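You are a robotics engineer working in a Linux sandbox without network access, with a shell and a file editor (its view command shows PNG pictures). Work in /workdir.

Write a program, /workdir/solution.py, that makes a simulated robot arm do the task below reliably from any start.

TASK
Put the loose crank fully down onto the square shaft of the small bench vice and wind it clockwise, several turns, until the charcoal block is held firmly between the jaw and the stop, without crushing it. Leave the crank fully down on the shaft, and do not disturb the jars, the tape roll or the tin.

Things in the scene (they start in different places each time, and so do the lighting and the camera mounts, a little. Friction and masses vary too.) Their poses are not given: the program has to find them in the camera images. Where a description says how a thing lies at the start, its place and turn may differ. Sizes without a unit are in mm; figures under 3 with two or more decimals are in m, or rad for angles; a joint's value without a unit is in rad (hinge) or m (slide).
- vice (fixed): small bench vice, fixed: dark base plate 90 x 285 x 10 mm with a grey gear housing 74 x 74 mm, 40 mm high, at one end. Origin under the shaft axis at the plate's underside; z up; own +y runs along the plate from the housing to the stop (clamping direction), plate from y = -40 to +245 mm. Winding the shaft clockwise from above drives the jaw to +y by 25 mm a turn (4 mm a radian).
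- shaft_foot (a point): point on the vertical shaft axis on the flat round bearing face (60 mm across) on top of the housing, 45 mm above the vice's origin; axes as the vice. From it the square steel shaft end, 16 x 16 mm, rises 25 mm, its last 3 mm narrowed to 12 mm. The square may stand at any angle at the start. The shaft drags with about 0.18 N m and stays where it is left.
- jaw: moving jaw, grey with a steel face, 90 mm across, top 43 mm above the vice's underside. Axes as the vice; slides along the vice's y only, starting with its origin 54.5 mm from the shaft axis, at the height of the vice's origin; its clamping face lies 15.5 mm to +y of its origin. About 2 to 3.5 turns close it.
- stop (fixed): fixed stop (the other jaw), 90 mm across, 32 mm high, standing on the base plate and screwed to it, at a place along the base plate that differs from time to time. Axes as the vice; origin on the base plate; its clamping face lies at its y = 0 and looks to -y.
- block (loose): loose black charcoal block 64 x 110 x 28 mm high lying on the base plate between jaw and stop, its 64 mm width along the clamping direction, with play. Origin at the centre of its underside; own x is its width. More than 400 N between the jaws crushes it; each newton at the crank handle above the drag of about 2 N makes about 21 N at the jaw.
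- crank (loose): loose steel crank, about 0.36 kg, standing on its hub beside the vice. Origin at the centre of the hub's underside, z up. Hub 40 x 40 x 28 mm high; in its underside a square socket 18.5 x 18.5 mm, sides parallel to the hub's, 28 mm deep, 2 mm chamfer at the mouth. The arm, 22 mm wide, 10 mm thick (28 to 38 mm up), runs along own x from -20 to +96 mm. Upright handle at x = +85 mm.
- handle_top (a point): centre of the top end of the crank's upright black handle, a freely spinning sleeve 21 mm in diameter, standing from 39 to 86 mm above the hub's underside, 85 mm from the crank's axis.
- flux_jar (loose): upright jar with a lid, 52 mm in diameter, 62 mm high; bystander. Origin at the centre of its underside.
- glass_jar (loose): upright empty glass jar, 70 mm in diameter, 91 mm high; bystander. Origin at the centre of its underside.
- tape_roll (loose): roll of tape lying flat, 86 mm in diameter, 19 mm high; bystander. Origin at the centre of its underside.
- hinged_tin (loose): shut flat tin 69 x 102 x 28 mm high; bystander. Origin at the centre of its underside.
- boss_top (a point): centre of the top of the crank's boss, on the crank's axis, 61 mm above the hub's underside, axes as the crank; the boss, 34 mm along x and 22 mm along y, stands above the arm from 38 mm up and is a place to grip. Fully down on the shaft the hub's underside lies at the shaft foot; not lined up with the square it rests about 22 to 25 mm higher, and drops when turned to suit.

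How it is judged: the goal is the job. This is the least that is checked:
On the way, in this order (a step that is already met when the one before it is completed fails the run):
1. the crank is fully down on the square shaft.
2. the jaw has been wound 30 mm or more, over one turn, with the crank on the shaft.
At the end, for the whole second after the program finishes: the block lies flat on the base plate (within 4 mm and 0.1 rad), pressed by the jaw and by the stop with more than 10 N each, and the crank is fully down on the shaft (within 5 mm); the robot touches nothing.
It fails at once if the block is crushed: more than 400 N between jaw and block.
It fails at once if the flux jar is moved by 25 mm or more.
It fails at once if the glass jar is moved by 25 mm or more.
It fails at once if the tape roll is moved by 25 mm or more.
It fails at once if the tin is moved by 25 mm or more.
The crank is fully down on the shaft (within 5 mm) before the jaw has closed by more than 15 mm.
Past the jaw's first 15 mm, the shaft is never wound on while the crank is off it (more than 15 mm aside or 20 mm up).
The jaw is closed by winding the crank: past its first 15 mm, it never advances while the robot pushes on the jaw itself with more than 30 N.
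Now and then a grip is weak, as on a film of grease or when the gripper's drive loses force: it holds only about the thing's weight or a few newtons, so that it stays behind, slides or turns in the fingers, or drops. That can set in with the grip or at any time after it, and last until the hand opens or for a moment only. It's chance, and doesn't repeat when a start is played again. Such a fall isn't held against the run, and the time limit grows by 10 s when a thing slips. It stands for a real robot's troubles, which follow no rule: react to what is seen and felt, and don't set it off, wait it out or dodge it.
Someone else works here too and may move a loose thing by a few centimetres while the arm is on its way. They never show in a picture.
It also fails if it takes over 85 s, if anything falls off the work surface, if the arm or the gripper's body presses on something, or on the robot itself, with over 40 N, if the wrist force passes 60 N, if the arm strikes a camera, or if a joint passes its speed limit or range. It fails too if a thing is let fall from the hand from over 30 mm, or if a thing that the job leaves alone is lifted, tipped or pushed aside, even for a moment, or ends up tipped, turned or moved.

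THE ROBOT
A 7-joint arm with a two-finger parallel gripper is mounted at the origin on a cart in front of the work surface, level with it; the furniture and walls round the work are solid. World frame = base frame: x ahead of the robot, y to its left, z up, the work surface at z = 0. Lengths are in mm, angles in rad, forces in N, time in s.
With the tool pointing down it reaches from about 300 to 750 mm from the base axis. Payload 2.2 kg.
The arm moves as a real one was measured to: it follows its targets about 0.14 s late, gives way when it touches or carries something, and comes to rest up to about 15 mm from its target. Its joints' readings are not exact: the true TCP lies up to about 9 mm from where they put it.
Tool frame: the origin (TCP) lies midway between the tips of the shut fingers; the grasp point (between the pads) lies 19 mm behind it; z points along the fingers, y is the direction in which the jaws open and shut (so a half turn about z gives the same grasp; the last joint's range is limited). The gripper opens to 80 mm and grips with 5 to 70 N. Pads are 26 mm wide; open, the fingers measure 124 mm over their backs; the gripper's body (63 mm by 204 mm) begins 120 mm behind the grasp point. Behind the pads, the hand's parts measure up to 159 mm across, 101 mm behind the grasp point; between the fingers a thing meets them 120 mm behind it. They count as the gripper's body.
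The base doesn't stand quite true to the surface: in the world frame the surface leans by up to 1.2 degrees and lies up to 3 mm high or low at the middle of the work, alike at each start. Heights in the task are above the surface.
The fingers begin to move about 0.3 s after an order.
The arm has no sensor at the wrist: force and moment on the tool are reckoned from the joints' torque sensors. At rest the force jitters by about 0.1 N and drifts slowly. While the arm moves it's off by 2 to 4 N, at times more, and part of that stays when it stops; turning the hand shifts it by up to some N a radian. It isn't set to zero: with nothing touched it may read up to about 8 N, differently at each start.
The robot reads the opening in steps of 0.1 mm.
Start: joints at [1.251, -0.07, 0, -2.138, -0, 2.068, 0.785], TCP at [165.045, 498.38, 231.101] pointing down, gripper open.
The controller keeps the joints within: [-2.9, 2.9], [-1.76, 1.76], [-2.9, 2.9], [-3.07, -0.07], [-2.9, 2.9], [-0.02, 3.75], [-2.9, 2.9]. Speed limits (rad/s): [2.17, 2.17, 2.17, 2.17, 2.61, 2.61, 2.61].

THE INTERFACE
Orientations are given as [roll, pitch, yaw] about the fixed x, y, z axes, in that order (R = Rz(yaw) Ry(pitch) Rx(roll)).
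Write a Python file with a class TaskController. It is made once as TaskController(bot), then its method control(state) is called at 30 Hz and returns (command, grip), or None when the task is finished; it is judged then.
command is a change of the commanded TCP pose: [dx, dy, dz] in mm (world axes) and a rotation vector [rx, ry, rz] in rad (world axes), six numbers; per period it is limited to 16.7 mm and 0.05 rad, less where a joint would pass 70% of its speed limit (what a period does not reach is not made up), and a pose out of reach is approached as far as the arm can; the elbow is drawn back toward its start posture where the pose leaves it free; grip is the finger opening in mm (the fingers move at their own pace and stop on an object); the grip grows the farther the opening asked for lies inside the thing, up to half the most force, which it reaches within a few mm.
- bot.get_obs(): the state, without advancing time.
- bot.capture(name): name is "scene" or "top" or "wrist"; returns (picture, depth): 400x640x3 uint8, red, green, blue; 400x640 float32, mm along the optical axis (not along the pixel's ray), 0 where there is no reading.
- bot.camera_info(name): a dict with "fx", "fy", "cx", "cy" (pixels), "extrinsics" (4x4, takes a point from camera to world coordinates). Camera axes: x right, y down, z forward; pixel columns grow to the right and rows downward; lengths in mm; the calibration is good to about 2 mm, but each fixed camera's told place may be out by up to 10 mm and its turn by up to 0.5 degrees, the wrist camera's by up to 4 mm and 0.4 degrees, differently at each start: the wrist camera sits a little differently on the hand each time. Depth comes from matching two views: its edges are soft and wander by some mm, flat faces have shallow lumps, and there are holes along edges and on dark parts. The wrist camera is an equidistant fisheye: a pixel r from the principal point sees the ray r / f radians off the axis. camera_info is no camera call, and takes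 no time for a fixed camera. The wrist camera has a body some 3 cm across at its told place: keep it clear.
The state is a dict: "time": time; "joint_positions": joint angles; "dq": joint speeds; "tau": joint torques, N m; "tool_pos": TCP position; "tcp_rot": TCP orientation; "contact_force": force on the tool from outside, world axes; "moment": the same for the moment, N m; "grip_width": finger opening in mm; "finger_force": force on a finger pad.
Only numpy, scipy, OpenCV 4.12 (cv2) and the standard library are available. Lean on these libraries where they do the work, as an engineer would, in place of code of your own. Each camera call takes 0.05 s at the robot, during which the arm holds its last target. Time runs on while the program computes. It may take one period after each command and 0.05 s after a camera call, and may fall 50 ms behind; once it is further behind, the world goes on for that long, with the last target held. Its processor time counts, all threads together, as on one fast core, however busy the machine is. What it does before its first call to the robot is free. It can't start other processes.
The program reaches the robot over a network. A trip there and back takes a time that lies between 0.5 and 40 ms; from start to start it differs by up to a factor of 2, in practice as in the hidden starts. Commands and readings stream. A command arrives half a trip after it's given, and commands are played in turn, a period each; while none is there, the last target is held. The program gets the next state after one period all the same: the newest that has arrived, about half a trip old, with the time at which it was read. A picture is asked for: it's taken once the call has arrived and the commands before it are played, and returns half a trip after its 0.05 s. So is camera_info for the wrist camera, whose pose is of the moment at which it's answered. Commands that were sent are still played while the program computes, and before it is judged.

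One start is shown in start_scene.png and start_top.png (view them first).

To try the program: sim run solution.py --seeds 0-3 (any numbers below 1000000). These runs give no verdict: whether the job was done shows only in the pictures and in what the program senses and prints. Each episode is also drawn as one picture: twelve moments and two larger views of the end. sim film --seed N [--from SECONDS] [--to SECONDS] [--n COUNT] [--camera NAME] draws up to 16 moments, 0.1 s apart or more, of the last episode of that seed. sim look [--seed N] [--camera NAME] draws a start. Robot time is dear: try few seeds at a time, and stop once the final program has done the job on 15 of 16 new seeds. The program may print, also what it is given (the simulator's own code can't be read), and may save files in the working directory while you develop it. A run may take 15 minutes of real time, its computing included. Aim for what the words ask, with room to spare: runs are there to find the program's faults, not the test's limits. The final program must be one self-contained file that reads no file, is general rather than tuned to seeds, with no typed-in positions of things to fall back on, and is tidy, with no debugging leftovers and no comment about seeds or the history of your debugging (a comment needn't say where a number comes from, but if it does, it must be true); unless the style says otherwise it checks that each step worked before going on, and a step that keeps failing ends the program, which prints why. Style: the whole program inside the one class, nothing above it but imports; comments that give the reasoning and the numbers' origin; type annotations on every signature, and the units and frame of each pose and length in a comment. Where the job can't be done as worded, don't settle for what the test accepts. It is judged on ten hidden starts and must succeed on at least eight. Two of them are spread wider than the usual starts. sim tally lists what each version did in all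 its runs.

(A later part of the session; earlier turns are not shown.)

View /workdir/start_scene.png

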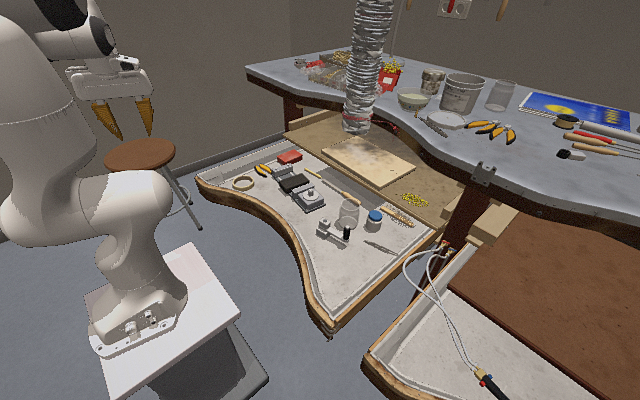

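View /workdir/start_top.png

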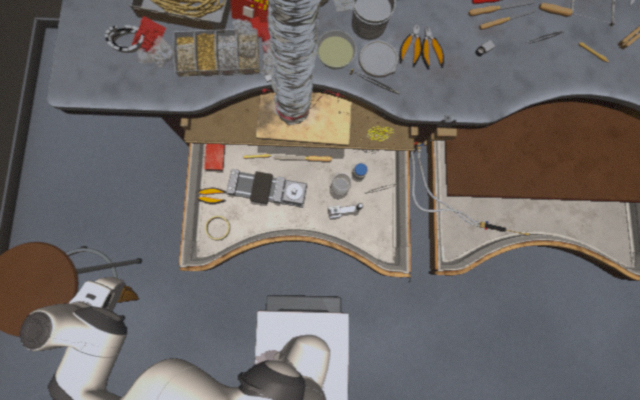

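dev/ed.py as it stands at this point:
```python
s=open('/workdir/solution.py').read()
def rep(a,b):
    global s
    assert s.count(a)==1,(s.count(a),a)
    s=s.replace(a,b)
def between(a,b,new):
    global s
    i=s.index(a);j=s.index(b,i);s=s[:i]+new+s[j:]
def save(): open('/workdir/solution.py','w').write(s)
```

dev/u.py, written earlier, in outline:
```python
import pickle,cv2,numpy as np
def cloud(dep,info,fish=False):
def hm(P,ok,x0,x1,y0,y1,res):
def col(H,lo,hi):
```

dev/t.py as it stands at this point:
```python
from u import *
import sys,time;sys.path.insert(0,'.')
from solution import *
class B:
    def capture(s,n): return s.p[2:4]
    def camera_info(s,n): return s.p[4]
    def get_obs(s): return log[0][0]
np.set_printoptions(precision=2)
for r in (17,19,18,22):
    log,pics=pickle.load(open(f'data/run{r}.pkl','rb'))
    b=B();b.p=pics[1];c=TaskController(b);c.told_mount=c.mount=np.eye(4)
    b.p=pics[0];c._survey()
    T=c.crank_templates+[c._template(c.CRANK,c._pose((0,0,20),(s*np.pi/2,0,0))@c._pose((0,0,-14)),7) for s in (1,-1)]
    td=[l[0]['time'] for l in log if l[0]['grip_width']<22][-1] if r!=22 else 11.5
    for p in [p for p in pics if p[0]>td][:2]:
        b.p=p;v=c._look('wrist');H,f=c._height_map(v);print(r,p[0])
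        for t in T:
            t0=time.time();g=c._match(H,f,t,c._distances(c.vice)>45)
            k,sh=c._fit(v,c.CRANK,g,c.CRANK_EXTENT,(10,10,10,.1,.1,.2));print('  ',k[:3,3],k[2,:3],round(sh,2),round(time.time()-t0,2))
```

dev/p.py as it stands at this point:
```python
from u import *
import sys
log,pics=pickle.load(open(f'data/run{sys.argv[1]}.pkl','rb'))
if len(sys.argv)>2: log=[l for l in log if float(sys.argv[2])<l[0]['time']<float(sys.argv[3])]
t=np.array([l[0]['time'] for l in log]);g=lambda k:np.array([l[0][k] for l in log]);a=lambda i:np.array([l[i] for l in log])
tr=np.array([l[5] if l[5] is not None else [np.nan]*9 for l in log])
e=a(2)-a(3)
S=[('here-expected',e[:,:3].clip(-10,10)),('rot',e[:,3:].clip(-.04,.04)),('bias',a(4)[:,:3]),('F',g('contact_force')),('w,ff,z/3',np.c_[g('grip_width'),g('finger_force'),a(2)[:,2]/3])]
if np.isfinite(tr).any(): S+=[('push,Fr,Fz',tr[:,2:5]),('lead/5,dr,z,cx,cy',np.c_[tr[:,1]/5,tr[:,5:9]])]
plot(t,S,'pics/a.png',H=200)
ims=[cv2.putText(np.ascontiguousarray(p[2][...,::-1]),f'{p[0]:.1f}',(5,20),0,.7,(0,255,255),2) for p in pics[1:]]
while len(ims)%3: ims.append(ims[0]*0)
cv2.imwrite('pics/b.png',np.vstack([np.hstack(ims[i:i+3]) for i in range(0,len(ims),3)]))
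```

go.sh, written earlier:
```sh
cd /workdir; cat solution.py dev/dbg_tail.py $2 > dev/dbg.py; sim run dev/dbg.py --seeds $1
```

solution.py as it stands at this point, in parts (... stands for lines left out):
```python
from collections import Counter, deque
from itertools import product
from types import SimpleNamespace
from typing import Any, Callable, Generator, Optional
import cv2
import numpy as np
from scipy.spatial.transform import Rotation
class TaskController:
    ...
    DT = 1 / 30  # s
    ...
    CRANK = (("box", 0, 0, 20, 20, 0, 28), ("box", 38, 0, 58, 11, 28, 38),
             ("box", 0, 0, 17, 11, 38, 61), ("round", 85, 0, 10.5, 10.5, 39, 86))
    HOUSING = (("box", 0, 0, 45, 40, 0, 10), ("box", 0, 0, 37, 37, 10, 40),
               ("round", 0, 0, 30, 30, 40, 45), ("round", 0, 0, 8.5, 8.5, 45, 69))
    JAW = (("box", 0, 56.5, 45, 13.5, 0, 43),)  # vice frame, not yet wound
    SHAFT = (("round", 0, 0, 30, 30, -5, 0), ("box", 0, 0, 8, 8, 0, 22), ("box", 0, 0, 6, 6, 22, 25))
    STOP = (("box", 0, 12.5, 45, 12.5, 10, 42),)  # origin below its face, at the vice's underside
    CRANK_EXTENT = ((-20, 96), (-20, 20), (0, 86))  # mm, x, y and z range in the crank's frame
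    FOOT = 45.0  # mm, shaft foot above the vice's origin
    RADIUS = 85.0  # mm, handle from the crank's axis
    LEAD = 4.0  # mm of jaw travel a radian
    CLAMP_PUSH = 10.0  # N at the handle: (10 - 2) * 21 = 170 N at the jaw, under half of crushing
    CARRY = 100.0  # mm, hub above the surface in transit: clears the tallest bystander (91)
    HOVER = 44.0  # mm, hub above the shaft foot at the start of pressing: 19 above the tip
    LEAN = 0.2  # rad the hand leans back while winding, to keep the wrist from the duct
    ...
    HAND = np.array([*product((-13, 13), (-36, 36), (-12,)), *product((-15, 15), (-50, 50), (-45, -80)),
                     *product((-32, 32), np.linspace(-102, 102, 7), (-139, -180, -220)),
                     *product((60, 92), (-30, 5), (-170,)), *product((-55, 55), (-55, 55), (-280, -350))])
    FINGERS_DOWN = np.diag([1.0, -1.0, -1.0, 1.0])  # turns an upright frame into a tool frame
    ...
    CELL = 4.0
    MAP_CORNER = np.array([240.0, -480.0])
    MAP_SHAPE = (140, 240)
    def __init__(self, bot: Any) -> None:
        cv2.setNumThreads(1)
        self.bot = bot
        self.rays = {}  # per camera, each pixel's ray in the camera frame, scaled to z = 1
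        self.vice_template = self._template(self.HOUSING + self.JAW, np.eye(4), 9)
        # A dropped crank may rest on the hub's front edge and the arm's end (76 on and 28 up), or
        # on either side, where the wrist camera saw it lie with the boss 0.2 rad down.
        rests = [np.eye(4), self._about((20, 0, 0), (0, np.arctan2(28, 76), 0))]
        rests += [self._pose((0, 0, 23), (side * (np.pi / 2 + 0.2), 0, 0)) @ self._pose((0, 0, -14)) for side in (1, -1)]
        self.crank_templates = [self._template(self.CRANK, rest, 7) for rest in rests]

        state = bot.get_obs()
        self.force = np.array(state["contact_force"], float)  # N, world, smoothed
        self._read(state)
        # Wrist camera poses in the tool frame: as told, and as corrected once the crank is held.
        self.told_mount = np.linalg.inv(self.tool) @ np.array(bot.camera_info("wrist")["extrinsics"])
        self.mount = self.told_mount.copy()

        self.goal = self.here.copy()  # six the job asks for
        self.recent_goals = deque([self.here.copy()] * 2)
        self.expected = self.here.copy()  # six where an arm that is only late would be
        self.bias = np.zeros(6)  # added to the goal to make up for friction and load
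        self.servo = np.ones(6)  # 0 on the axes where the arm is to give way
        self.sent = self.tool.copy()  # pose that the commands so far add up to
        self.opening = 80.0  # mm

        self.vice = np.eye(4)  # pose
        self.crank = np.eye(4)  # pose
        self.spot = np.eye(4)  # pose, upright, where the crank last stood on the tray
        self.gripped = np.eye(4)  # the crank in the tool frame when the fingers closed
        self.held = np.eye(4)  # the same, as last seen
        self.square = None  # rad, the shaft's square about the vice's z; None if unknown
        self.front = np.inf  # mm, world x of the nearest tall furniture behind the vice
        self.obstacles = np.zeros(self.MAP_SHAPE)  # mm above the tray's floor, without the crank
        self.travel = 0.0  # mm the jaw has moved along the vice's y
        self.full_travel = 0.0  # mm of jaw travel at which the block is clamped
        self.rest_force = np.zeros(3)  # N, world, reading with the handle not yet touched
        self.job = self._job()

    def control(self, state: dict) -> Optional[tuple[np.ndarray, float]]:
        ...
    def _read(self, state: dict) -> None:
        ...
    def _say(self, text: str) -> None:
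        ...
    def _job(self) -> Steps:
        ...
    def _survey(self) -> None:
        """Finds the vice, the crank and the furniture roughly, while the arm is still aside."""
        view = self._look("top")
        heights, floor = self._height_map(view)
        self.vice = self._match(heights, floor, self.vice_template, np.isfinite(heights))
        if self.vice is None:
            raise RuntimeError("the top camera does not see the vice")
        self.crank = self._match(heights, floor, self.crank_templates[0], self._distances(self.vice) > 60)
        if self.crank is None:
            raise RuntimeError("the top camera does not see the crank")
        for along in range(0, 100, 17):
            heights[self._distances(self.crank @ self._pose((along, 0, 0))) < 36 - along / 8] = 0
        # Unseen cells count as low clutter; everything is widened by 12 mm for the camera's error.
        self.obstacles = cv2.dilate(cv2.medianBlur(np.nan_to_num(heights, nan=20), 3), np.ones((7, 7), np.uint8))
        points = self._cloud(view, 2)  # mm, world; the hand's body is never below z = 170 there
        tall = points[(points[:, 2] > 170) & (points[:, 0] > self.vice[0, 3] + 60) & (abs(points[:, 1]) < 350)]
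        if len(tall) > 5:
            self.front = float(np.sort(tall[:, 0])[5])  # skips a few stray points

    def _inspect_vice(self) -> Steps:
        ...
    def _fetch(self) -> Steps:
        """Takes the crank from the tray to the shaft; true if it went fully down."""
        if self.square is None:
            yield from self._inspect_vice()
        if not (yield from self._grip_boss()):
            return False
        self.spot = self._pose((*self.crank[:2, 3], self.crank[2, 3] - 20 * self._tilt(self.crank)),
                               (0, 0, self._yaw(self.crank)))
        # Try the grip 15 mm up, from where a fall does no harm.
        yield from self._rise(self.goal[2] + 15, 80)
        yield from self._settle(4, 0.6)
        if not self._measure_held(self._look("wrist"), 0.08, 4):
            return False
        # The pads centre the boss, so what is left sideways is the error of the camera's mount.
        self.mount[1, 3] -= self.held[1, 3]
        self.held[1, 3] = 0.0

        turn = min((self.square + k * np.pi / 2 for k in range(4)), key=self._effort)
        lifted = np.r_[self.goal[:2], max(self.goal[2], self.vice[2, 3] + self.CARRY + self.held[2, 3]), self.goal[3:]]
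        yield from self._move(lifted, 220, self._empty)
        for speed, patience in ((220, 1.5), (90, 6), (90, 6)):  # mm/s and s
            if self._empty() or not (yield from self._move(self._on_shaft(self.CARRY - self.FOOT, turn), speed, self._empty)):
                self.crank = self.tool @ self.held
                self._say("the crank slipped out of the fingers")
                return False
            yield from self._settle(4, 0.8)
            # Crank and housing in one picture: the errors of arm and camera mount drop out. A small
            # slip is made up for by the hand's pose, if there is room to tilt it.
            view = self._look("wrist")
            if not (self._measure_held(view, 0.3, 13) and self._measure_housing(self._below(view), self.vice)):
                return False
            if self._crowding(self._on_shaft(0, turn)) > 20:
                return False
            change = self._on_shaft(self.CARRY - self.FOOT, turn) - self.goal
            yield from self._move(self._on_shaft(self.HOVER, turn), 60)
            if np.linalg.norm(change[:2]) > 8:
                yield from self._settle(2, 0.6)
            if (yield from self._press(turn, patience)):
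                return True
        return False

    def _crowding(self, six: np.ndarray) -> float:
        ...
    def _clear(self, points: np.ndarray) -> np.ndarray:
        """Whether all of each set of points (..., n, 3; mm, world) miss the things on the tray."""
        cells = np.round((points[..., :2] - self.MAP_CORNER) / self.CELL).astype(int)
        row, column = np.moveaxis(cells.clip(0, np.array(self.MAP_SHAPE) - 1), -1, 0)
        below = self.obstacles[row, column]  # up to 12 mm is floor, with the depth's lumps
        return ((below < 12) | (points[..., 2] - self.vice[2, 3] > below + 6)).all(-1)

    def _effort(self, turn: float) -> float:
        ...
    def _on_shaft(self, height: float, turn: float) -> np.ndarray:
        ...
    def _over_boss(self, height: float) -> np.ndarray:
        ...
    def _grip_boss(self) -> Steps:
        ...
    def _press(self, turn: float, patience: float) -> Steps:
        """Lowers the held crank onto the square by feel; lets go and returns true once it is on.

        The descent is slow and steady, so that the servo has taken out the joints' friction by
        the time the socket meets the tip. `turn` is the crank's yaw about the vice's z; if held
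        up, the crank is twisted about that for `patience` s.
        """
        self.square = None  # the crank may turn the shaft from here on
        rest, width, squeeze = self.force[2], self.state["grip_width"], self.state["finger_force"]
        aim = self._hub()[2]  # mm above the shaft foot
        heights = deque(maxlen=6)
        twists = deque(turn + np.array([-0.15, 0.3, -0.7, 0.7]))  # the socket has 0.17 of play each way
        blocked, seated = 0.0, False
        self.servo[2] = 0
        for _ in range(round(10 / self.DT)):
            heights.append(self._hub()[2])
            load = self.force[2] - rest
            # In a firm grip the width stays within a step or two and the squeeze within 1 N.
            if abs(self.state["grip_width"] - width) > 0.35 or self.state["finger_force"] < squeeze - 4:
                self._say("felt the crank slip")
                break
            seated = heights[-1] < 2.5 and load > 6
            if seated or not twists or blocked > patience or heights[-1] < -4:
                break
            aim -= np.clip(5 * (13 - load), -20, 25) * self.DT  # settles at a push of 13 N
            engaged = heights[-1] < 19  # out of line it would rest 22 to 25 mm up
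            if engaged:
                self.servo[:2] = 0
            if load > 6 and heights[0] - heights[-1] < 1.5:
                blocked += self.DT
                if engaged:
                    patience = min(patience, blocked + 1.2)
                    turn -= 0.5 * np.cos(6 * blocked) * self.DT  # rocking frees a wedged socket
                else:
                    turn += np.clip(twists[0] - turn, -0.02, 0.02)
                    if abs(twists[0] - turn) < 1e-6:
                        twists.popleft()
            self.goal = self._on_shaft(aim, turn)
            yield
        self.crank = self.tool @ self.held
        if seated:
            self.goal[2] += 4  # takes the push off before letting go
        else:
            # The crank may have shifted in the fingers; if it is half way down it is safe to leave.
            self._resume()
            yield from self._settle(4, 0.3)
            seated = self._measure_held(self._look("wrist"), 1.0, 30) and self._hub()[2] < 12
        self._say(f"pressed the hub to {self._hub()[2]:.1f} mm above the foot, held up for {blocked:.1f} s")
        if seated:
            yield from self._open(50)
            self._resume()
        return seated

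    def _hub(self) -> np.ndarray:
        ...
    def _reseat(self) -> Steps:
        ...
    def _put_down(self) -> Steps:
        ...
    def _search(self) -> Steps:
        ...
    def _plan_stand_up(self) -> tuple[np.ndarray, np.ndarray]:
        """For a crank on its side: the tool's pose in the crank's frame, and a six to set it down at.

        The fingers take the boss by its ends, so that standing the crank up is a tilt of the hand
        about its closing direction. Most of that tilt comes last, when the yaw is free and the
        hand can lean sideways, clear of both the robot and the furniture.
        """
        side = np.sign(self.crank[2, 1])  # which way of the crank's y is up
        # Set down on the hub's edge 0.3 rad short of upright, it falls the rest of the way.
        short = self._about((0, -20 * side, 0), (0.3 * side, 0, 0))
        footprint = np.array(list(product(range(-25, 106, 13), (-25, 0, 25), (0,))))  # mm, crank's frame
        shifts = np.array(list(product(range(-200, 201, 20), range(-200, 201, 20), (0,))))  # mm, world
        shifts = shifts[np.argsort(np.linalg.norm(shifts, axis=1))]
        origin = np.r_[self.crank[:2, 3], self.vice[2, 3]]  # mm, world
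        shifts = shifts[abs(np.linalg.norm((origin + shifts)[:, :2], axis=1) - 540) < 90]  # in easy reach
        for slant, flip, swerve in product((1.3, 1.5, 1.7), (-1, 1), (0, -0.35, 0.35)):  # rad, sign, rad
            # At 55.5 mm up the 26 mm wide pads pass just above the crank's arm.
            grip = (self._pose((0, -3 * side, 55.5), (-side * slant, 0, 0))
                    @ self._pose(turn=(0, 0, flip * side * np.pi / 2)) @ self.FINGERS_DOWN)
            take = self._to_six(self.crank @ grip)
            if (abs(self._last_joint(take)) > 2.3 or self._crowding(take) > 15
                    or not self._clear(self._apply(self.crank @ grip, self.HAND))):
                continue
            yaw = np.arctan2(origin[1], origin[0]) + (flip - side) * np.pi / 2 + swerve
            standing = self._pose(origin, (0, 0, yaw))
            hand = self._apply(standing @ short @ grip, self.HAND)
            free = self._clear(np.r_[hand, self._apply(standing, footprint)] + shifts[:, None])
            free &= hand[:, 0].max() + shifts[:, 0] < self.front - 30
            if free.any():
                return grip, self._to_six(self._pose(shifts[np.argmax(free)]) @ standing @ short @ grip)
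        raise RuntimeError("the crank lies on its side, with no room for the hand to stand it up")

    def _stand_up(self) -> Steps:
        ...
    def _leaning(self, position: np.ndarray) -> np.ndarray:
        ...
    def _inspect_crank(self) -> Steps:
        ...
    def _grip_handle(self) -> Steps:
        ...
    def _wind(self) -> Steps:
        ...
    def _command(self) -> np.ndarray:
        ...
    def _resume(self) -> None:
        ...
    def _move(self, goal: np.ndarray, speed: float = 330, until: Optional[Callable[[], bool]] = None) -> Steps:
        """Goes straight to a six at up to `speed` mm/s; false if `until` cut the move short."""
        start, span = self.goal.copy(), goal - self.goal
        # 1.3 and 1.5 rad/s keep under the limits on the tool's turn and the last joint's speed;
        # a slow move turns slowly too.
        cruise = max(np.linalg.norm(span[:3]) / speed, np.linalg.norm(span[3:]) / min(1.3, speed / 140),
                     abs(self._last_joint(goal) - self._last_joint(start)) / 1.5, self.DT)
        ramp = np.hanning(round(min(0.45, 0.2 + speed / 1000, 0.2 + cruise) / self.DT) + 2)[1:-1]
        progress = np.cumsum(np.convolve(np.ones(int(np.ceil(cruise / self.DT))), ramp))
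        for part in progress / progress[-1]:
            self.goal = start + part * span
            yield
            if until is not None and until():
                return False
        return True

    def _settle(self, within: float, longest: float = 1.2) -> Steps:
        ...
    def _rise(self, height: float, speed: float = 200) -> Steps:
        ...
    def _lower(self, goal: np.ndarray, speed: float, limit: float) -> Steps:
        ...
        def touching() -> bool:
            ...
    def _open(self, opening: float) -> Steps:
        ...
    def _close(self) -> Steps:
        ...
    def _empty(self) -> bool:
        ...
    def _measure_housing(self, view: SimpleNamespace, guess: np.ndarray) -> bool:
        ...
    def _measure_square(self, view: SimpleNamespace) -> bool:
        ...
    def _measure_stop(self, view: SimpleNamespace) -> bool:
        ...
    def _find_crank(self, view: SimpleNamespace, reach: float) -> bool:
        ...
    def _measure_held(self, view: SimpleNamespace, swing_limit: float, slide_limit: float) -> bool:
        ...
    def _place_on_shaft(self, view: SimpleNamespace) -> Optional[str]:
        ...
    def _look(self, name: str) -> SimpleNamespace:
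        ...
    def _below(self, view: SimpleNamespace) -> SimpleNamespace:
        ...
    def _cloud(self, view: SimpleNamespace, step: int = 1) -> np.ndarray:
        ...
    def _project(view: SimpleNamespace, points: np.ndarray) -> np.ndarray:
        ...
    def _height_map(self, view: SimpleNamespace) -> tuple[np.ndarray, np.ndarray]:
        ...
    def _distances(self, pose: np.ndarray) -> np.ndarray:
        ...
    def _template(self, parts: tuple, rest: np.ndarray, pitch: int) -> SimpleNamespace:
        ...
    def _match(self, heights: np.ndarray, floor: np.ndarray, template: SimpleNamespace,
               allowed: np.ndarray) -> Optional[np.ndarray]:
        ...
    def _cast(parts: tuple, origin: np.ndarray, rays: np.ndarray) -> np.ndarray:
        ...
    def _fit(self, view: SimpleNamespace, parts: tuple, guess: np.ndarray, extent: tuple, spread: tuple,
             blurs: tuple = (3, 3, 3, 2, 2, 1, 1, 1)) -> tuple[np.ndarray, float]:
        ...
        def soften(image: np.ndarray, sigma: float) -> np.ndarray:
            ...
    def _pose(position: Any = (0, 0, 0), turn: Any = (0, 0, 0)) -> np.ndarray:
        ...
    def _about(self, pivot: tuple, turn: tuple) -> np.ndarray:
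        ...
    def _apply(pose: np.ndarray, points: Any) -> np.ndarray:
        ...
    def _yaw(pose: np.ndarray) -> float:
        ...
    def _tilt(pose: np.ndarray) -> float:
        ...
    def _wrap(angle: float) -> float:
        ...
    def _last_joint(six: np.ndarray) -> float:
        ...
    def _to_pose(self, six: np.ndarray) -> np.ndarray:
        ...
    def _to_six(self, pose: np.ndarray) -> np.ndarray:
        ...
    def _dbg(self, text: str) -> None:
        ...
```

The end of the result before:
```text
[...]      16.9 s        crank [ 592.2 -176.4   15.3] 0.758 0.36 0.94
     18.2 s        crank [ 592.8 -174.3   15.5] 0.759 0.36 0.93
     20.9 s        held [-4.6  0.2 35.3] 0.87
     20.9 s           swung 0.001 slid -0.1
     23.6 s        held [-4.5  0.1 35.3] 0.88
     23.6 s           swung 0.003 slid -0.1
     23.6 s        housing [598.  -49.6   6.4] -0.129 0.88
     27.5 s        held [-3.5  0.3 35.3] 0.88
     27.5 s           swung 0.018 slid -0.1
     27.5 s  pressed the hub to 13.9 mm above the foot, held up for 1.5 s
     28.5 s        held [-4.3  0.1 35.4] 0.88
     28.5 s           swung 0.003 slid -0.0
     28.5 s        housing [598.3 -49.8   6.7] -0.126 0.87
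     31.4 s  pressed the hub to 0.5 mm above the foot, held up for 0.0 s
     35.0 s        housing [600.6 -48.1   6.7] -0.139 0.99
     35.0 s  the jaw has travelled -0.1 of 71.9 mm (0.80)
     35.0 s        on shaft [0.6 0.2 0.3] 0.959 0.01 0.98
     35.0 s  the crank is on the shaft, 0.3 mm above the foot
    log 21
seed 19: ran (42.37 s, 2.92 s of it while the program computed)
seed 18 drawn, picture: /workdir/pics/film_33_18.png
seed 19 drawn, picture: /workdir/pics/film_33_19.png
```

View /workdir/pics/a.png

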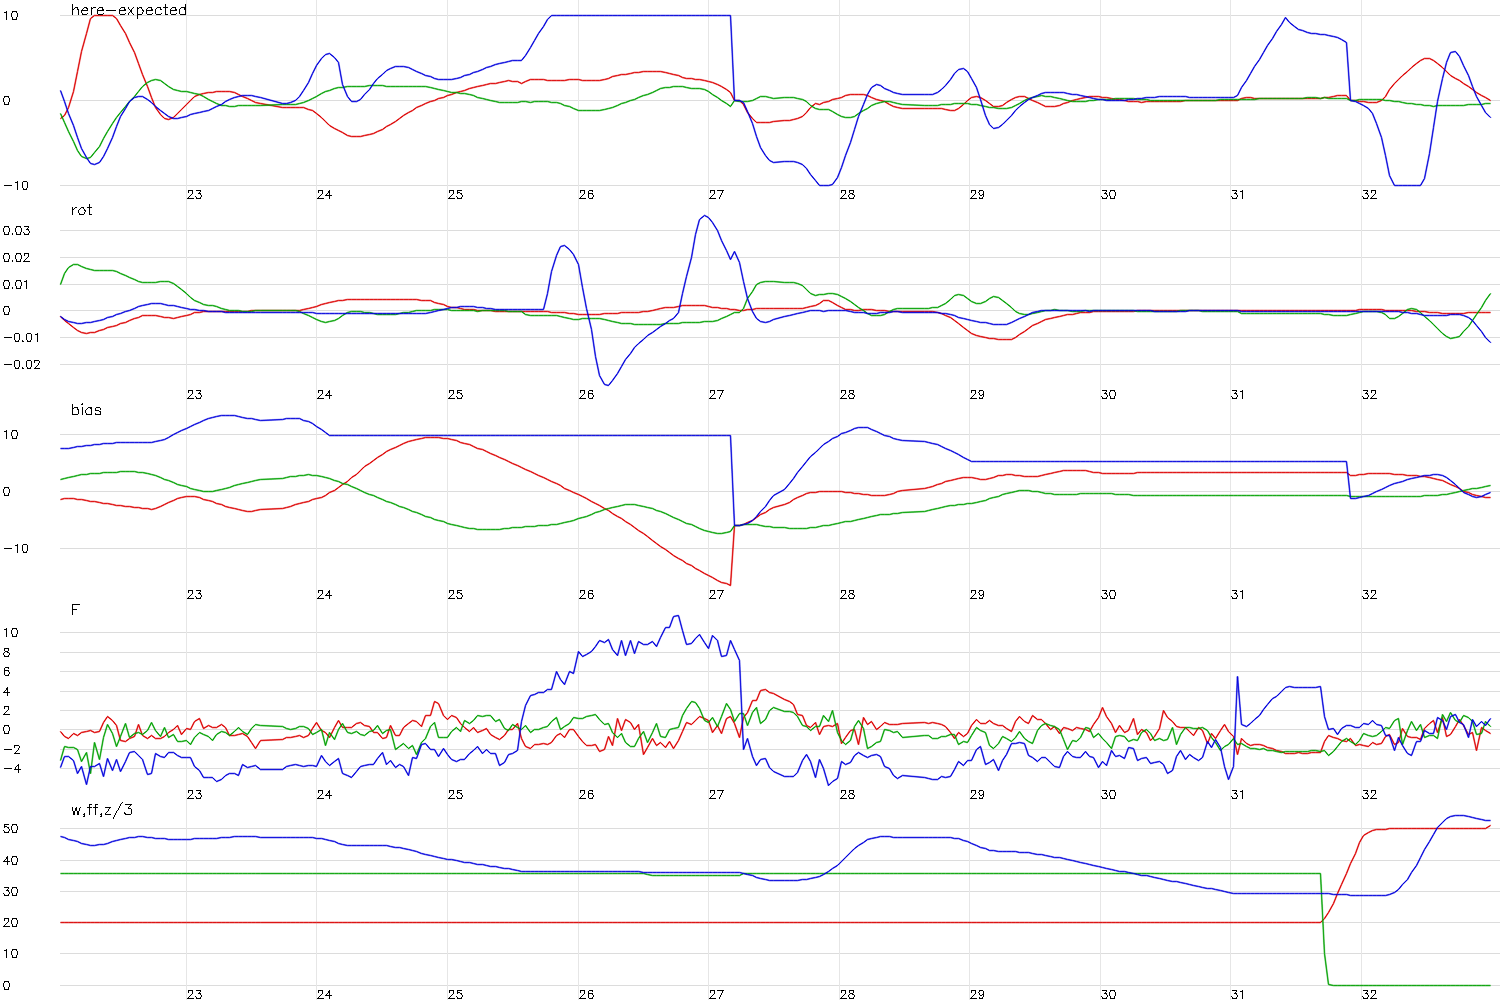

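```bash
cd /workdir; cat > dev/e3.py <<'E'
from ed import *
rep('''            aim -= np.clip(5 * (13 - load), -20, 25) * self.DT  # settles at a push of 13 N
''','''            # Creeps while off centre just above the tip; settles at a push of 13 N.
            fastest = 5 if 26 < heights[-1] < 36 and np.linalg.norm(self._hub()[:2]) > 1.1 else 25  # mm/s
            aim -= np.clip(5 * (13 - load), -20, fastest) * self.DT
''')
rep("((220, 1.5), (90, 6), (90, 6))","((220, 1.2), (90, 6), (90, 6))")
save()
E
python3 dev/e3.py; for s in 14-14 16-17; do bash dev/go.sh $s dev/drop.py; done > out.txt; grep -vE "^ +[0-9.]+ s {7}(hous|squa|stop|held| )" out.txt
```

```text
seed 14: ran (34.24 s, 0.62 s of it while the program computed)
  peaks (forces smoothed over 0.04 s; joint_speed as a share of its limit): {'wrist_N': 5.11, 'joint_speed': 0.71}
  printed:
      2.9 s  shaft at [536. -37.], 70.8 mm to close
     10.2 s  the crank slipped out of the fingers
    dropped at 10.1833 [ 478. -185.  112.]
     11.9 s  found the crank at [ 508. -179.   13.], tilted by 0.35
     23.9 s  pressed the hub to 0.1 mm above the foot, held up for 0.0 s
     28.3 s  the jaw has travelled -0.8 of 70.8 mm (0.92)
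     28.3 s  the crank is on the shaft, 0.3 mm above the foot
    log 23
seed 14 drawn, picture: /workdir/pics/film_34_14.png
1 run
seed 16: ran (56.25 s, 1.38 s of it while the program computed)
  peaks (forces smoothed over 0.04 s; joint_speed as a share of its limit): {'wrist_N': 6.85, 'joint_speed': 0.54}; upsets: ['crank was moved 20 mm at 2.0 s']
  printed:
      3.6 s  shaft at [599. -47.], 56.8 mm to close
     13.2 s  the crank slipped out of the fingers
    dropped at 13.2333 [576. -65. 109.]
     15.0 s  found the crank at [ 503. -219.   34.], tilted by 1.78
     32.8 s  found the crank at [ 507. -219.    7.], tilted by 0.01
     45.5 s  pressed the hub to 0.3 mm above the foot, held up for 0.0 s
     50.4 s  the jaw has travelled -0.6 of 56.8 mm (0.92)
     50.4 s  the crank is on the shaft, 0.6 mm above the foot
    log 25
seed 17: ran (15.47 s, 0.65 s of it while the program computed)
  peaks (forces smoothed over 0.04 s; joint_speed as a share of its limit): {'wrist_N': 6.07, 'joint_speed': 0.63}
  printed:
      3.2 s  shaft at [569.  16.], 66.5 mm to close
     11.7 s  the crank slipped out of the fingers
    dropped at 11.7 [ 548. -119.  106.]
     13.8 s  found the crank at [ 591. -117.   33.], tilted by 1.74
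     13.8 s  giving up: the crank lies on its side, with no room for the hand to stand it up
    log 24
seed 16 drawn, picture: /workdir/pics/film_36_16.png
seed 17 drawn, picture: /workdir/pics/film_36_17.png
2 run
```

```bash
cd /workdir; sim film --seed 16 --from 17 --to 33 --n 12 --camera scene; cat > dev/t.py <<'E'
from u import *
import sys,time;sys.path.insert(0,'.')
from solution import *
from itertools import product
class B:
    def capture(s,n): return s.p[2:4]
    def camera_info(s,n): return s.p[4]
    def get_obs(s): return log[0][0]
np.set_printoptions(precision=2)
for r in (23,20,18):
    log,pics=pickle.load(open(f'data/run{r}.pkl','rb'))
    dq=abs(np.array([l[0]['dq'] for l in log]))/[2.17,2.17,2.17,2.17,2.61,2.61,2.61];i,j=np.unravel_index(dq.argmax(),dq.shape);print(r,log[i][0]['time'],j,dq[i],log[i][2],log[i][0]['joint_positions'],log[i][1]-log[i-1][1])
ims=[]
for r in (24,17,18,25):
    log,pics=pickle.load(open(f'data/run{r}.pkl','rb'))
    b=B();b.p=pics[1];c=TaskController(b);c.told_mount=c.mount=np.eye(4);c._dbg=lambda t:0
    b.p=pics[0];c._survey();b.p=pics[1];c._measure_housing(c._look('wrist'),c.vice)
    b.p=[p for p in pics if p[0]>11][0 if r!=25 else 1];print(b.p[0],c._find_crank(c._look('wrist'),np.inf),c.crank[:3,3],c.crank[:3,2],c.front)
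    side=np.sign(c.crank[2,1])
    for slant,flip in product((1.3,1.5,1.7),(-1,1)):
        grip = (c._pose((0, -3 * side, 55.5), (-side * slant, 0, 0))@ c._pose(turn=(0, 0, flip * side * np.pi / 2)) @ c.FINGERS_DOWN)
        take=c._to_six(c.crank@grip);P=c._apply(c.crank@grip,c.HAND)
        print('  ',slant,flip,round(c._last_joint(take),2),round(c._crowding(take)),c.HAND[~c._clear(P[:,None])].tolist())
    try: print(c._plan_stand_up()[1])
    except RuntimeError as e: print(e)
    ims.append(cv2.resize(col(c.obstacles[::-1,::-1],0,100),None,fx=3,fy=3,interpolation=0))
cv2.imwrite('pics/a.png',np.vstack([np.hstack(ims[:2]),np.hstack(ims[2:])]))
E
python3 dev/t.py
```

View /workdir/pics/a.png

```text
picture: /workdir/pics/part_1_16.png
23 12.75 3 [0.11 0.63 0.03 0.71 0.07 0.31 0.17] [ 499.49 -178.38  148.35   -0.03    0.21    0.09] [-0.31  0.2   0.01 -1.99 -0.1   1.99  0.44] [ 3.45  0.48 -1.58 -0.    0.01 -0.  ]
20 13.5083 6 [0.19 0.11 0.32 0.07 0.48 0.03 0.63] [ 394.76 -297.69  154.55   -0.17    0.1     0.95] [-0.61 -0.07  0.05 -2.36 -0.25  2.28 -0.55] [ 3.2   4.44 -3.22 -0.02  0.01  0.01]
18 3.975 6 [0.23 0.03 0.11 0.06 0.03 0.02 0.62] [495.26 -41.51 129.01   0.01  -0.01   0.42] [ 0.28 -0.02 -0.36 -2.37 -0.    2.35  0.28] [  0.98 -10.79  -0.38  -0.     0.     0.03]
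13.8333 True [ 589.06 -115.16   32.67] [ 0.36 -0.92 -0.17] 728.5998826168085
   1.3 -1 1.72 49 [[-13.0, -36.0, -12.0], [13.0, -36.0, -12.0], [-15.0, -50.0, -45.0], [15.0, -50.0, -45.0]]
   1.3 1 -1.42 49 [[-13.0, 36.0, -12.0], [13.0, 36.0, -12.0], [-15.0, 50.0, -45.0], [15.0, 50.0, -45.0]]
   1.5 -1 1.72 35 [[-13.0, -36.0, -12.0], [13.0, -36.0, -12.0], [-15.0, -50.0, -45.0], [15.0, -50.0, -45.0]]
   1.5 1 -1.42 35 [[-13.0, 36.0, -12.0], [13.0, 36.0, -12.0], [-15.0, 50.0, -45.0], [15.0, 50.0, -45.0]]
   1.7 -1 1.72 19 [[-13.0, -36.0, -12.0], [13.0, -36.0, -12.0], [-15.0, -50.0, -45.0], [15.0, -50.0, -45.0]]
   1.7 1 -1.42 19 [[-13.0, 36.0, -12.0], [13.0, 36.0, -12.0], [-15.0, 50.0, -45.0], [15.0, 50.0, -45.0]]
the crank lies on its side, with no room for the hand to stand it up
12.1417 True [ 502.25 -247.95   34.21] [ 0.65 -0.72 -0.25] 737.8212963935932
   1.3 -1 1.13 12 [[13.0, 36.0, -12.0], [-15.0, 50.0, -45.0], [15.0, 50.0, -45.0]]
   1.3 1 -2.01 12 [[-13.0, -36.0, -12.0], [-15.0, -50.0, -45.0], [15.0, -50.0, -45.0]]
   1.5 -1 1.14 0 [[13.0, 36.0, -12.0], [15.0, 50.0, -45.0]]
   1.5 1 -2.0 0 [[-13.0, -36.0, -12.0], [-15.0, -50.0, -45.0]]
   1.7 -1 1.14 0 [[13.0, 36.0, -12.0], [15.0, 50.0, -45.0]]
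   1.7 1 -2.0 0 [[-13.0, -36.0, -12.0], [-15.0, -50.0, -45.0]]
the crank lies on its side, with no room for the hand to stand it up
13.7083 True [ 579.46 -117.38   32.85] [ 0.38 -0.91 -0.17] 728.5998826168085
   1.3 -1 1.68 44 [[-13.0, -36.0, -12.0], [13.0, -36.0, -12.0], [-15.0, -50.0, -45.0], [15.0, -50.0, -45.0]]
   1.3 1 -1.46 44 [[-13.0, 36.0, -12.0], [13.0, 36.0, -12.0], [-15.0, 50.0, -45.0], [15.0, 50.0, -45.0]]
   1.5 -1 1.68 28 [[-13.0, -36.0, -12.0], [13.0, -36.0, -12.0], [-15.0, -50.0, -45.0], [15.0, -50.0, -45.0]]
   1.5 1 -1.46 28 [[-13.0, 36.0, -12.0], [13.0, 36.0, -12.0], [-15.0, 50.0, -45.0], [15.0, 50.0, -45.0]]
   1.7 -1 1.68 12 [[-13.0, -36.0, -12.0], [13.0, -36.0, -12.0], [-15.0, -50.0, -45.0], [15.0, -50.0, -45.0]]
   1.7 1 -1.46 12 [[-13.0, 36.0, -12.0], [13.0, 36.0, -12.0], [-15.0, 50.0, -45.0], [15.0, 50.0, -45.0]]
the crank lies on its side, with no room for the hand to stand it up
15.0333 True [ 504.31 -218.19   33.64] [-0.07  0.98 -0.21] 734.0011311330398
   1.3 -1 -1.18 0 []
   1.3 1 1.96 0 []
   1.5 -1 -1.18 0 []
   1.5 1 1.96 0 []
   1.7 -1 -1.18 0 []
   1.7 1 1.96 0 []
[ 512.32 -199.69   64.56    0.92   -0.4     1.16]
```

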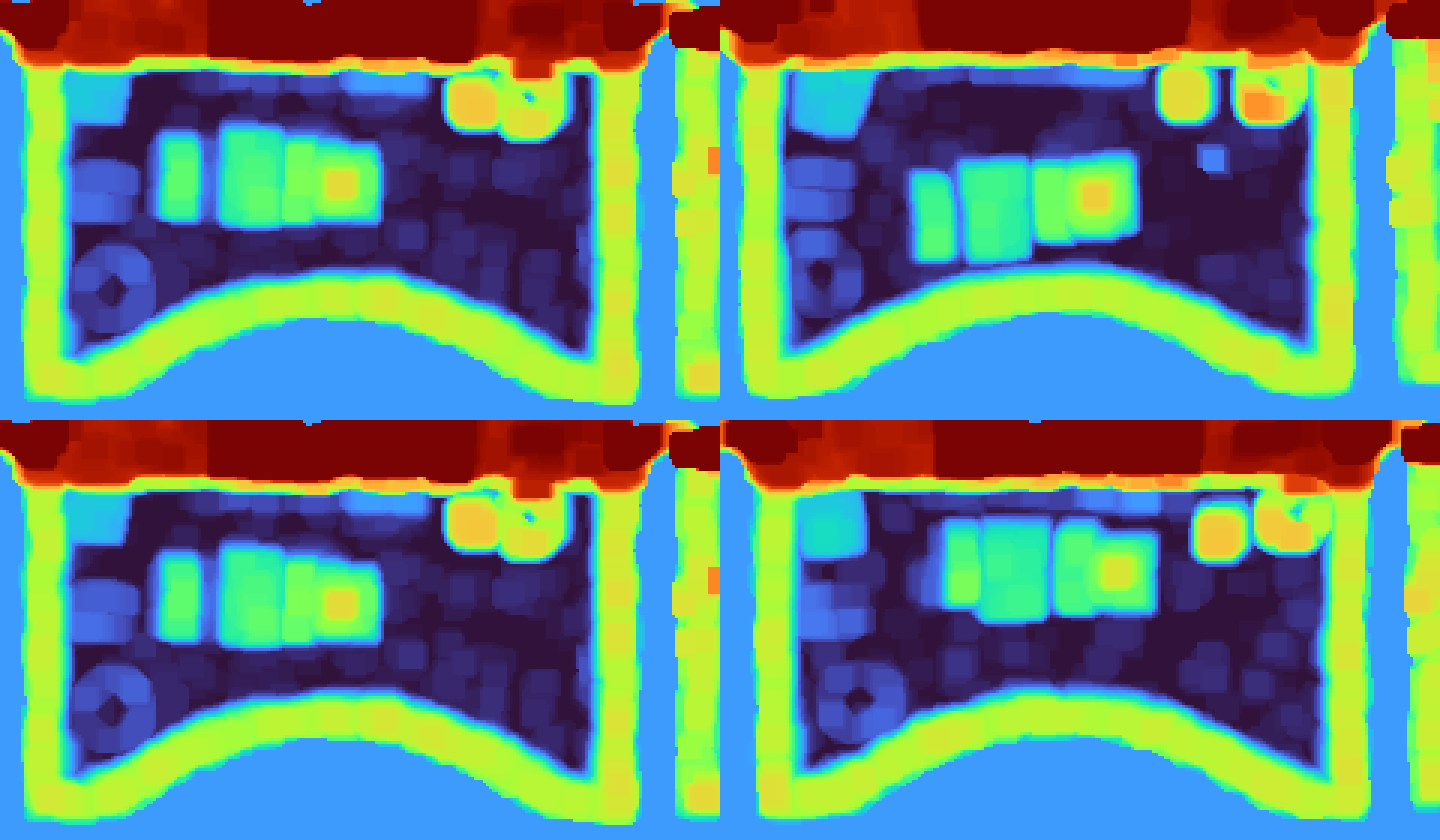

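View /workdir/pics/part_1_16.png

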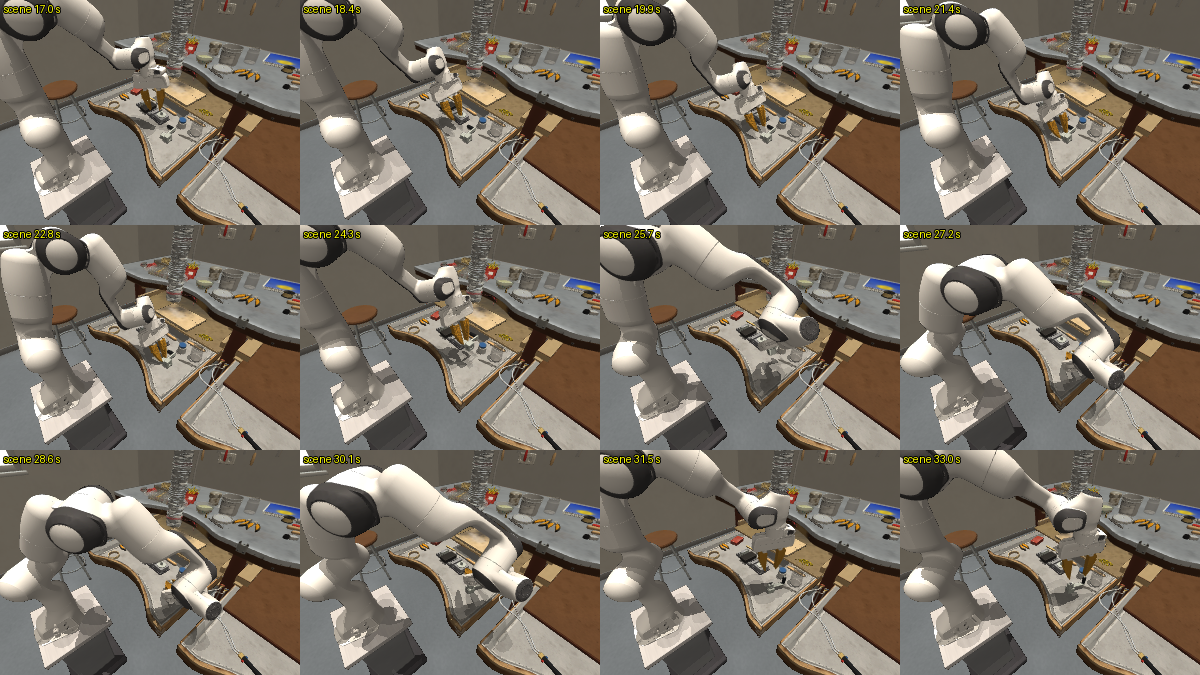

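```bash
cd /workdir; cat > dev/e4.py <<'E'
from ed import *
rep('''        # Unseen cells count as low clutter; everything is widened by 12 mm for the camera's error.
''','''        # Unseen cells count as low clutter; everything is widened by a cell.
''')
rep("3), np.ones((7, 7), np.uint8))\n        points","3), np.ones((3, 3), np.uint8))\n        self.surveyed = self.vice[:2, 3].copy()\n        points")
rep('''        self.travel = 0.0 ''','''        self.surveyed = np.zeros(2)  # mm, world x and y at which that map has the vice
        self.travel = 0.0 ''')
rep('''        cells = np.round((points[..., :2] - self.MAP_CORNER) / self.CELL).astype(int)
''','''        on_map = points[..., :2] + self.surveyed - self.vice[:2, 3]  # takes out the top camera's error
        cells = np.round((on_map - self.MAP_CORNER) / self.CELL).astype(int)
''')
rep("below + 6))","below + 10))")
rep("range(-25, 106, 13), (-25, 0, 25), (0,)","range(-35, 116, 15), (-36, -12, 12, 36), (0,)")
rep("self._crowding(take) > 15","self._crowding(take) > 20")
between("        # 1.3 and 1.5 rad/s keep","        ramp =",'''        # The rates of yaw, tilt and last joint (rad/s) keep the joints under 70% of their speed
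        # limits, beyond which part of a command is lost; a slow move turns slowly too.
        cruise = max(np.linalg.norm(span[:3]) / speed, np.linalg.norm(span[3:]) / min(1.3, speed / 140),
                     np.linalg.norm(span[3:5]) / 0.65, abs(self._last_joint(goal) - self._last_joint(start)) / 1.5,
                     self.DT)
''')
save()
E
python3 dev/e4.py; python3 dev/t.py | grep -vE "^   1.[35]" | tail -16
cat > dev/fault.py <<'E'
_B2=TaskController
class TaskController(_B2):
    did=False;n=0;k=0
    def _measure_square(s,v):
        r=super()._measure_square(v)
        s.mode=0 if s.vice[1,3]<-20 else 1
        if not s.did: s.square+=.55
        s.did=True
        return r
    def _press(s,turn,pat):
        s.k+=1
        if s.k==1 and s.mode==1:
            yield from s._lower(s._on_shaft(10,turn),20,6)
            yield from s._open(50);s._resume();print('left perched');return True
        return (yield from super()._press(turn,pat))
    def control(s,st):
        r=super().control(st)
        if r is not None and s.travel>30 and s.n<25:
            s.n+=1;return r[0],27. if s.mode==0 else 21.5
        return r
E
bash dev/go.sh 0-1 dev/fault.py > out.txt;  grep -vE "^ +[0-9.]+ s {7}(hous|squa|stop|held| )" out.txt
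```

```text
13.8333 True [ 589.06 -115.16   32.67] [ 0.36 -0.92 -0.17] 728.5998826168085
   1.7 -1 1.72 19 [[13.0, -36.0, -12.0], [15.0, -50.0, -45.0]]
   1.7 1 -1.42 19 [[-13.0, 36.0, -12.0], [-15.0, 50.0, -45.0]]
the crank lies on its side, with no room for the hand to stand it up
12.1417 True [ 502.25 -247.95   34.21] [ 0.65 -0.72 -0.25] 737.8212963935932
   1.7 -1 1.14 0 []
   1.7 1 -2.0 0 []
[ 544.43 -107.91   63.66    1.39   -0.15    1.46]
13.7083 True [ 579.46 -117.38   32.85] [ 0.38 -0.91 -0.17] 728.5998826168085
   1.7 -1 1.68 12 [[15.0, -50.0, -45.0]]
   1.7 1 -1.46 12 [[-15.0, 50.0, -45.0]]
the crank lies on its side, with no room for the hand to stand it up
15.0333 True [ 504.31 -218.19   33.64] [-0.07  0.98 -0.21] 734.0011311330398
   1.7 -1 -1.18 0 []
   1.7 1 1.96 0 []
[ 512.32 -199.69   64.56    0.92   -0.4     1.16]
seed 0: ran (62.27 s, 0.79 s of it while the program computed)
  peaks (forces smoothed over 0.04 s; joint_speed as a share of its limit): {'wrist_N': 12.49, 'joint_speed': 0.52}
  printed:
      3.0 s  shaft at [577. -54.], 80.2 mm to close
     16.4 s  pressed the hub to 22.0 mm above the foot, held up for 1.2 s
     24.0 s  pressed the hub to -0.6 mm above the foot, held up for 3.1 s
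     27.6 s  the jaw has travelled -0.3 of 80.2 mm (0.93)
     27.6 s  the crank is on the shaft, 0.3 mm above the foot
     37.1 s  the handle slipped
     39.9 s  the jaw has travelled 30.1 of 80.2 mm (0.92)
     39.9 s  the crank is on the shaft, 0.3 mm above the foot
     55.8 s  clamped with 10.1 N at the handle after 80.4 mm
     60.8 s  the jaw has travelled 80.0 of 80.2 mm (0.90)
     60.8 s  the crank is on the shaft, 0.4 mm above the foot
     60.8 s  done: the block is clamped and the crank is down on the shaft
    log 27
seed 1: ran (27.66 s, 2.88 s of it while the program computed)
  peaks (forces smoothed over 0.04 s; joint_speed as a share of its limit): {'wrist_N': 7.09, 'joint_speed': 0.5}
  printed:
      2.8 s  shaft at [555.  47.], 66.8 mm to close
    left perched
     17.7 s  the jaw has travelled -0.8 of 66.8 mm (0.94)
     25.3 s  giving up: the crank is nowhere to be seen in a pose in which it can be gripped
    log 26
seed 0 drawn, picture: /workdir/pics/film_38_0.png
seed 1 drawn, picture: /workdir/pics/film_38_1.png
2 run
```

```bash
cd /workdir; python3 dev/p.py 26; sed -n '/^seed 1/,$p' out.txt | head -40
```

View /workdir/pics/b.png

```text
seed 1: ran (27.66 s, 2.88 s of it while the program computed)
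  peaks (forces smoothed over 0.04 s; joint_speed as a share of its limit): {'wrist_N': 7.09, 'joint_speed': 0.5}
  printed:
      2.8 s        housing [555.   46.8   5.3] 0.127 0.95
      2.8 s        square 0.238 twist -0.048 1.00
      2.8 s        stop 0.95
      2.8 s  shaft at [555.  47.], 66.8 mm to close
      4.3 s        crank [ 541.2 -122.2    5.7] -2.787 0.01 0.87
      4.3 s        crank [ 541.6 -123.5    6.2] -2.780 0.02 0.95
      5.8 s        crank [ 541.4 -120.9    5.9] -2.783 0.01 0.95
      9.0 s        held [ 4.2 -4.5 34.7] 0.98
      9.0 s           swung 0.007 slid -0.4
     11.8 s        held [ 4.4 -0.1 34.7] 0.98
     11.8 s           swung 0.008 slid -0.4
     11.8 s        housing [556.6  39.2   5.1] 0.137 0.89
    left perched
     17.7 s        housing [557.7  40.3   5.1] 0.121 0.98
     17.7 s  the jaw has travelled -0.8 of 66.8 mm (0.94)
     19.4 s        crank [556.4  34.7  54.3] -2.249 0.18 0.32
     19.4 s        crank [417.6  93.2   4.7] 1.682 0.13 0.65
     19.4 s        crank [409.3 130.2   6.8] 1.760 0.25 0.59
     19.4 s        crank [496.1 -52.3  20.8] -0.654 1.82 0.41
     19.4 s        crank [470.1 -84.8  16.7] -0.625 1.57 0.46
     22.7 s        crank [553.6  56.2  47.6] -2.053 0.17 0.30
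     22.7 s        crank [ 675.  -165.2    9.2] -0.320 0.03 0.72
     22.7 s        crank [ 705.1 -171.    22.9] -3.140 0.73 0.43
     22.7 s        crank [498.5 235.6  26.2] 2.830 1.92 0.63
     22.7 s        crank [506.  233.7  26.4] 0.247 1.87 0.60
     25.3 s        crank [568.3  50.5  59.6] -2.348 0.10 0.44
     25.3 s        crank [510.3 -27.1  -6.4] -2.290 0.16 0.41
     25.3 s        crank [ 657.8 -262.5   22.3] -0.197 0.10 0.82
     25.3 s        crank [497.4 235.7  26.4] 2.818 1.91 0.61
     25.3 s        crank [528.6 264.   23.4] 2.134 1.68 0.53
     25.3 s  giving up: the crank is nowhere to be seen in a pose in which it can be gripped
    log 26
seed 0 drawn, picture: /workdir/pics/film_38_0.png
seed 1 drawn, picture: /workdir/pics/film_38_1.png
2 run
```

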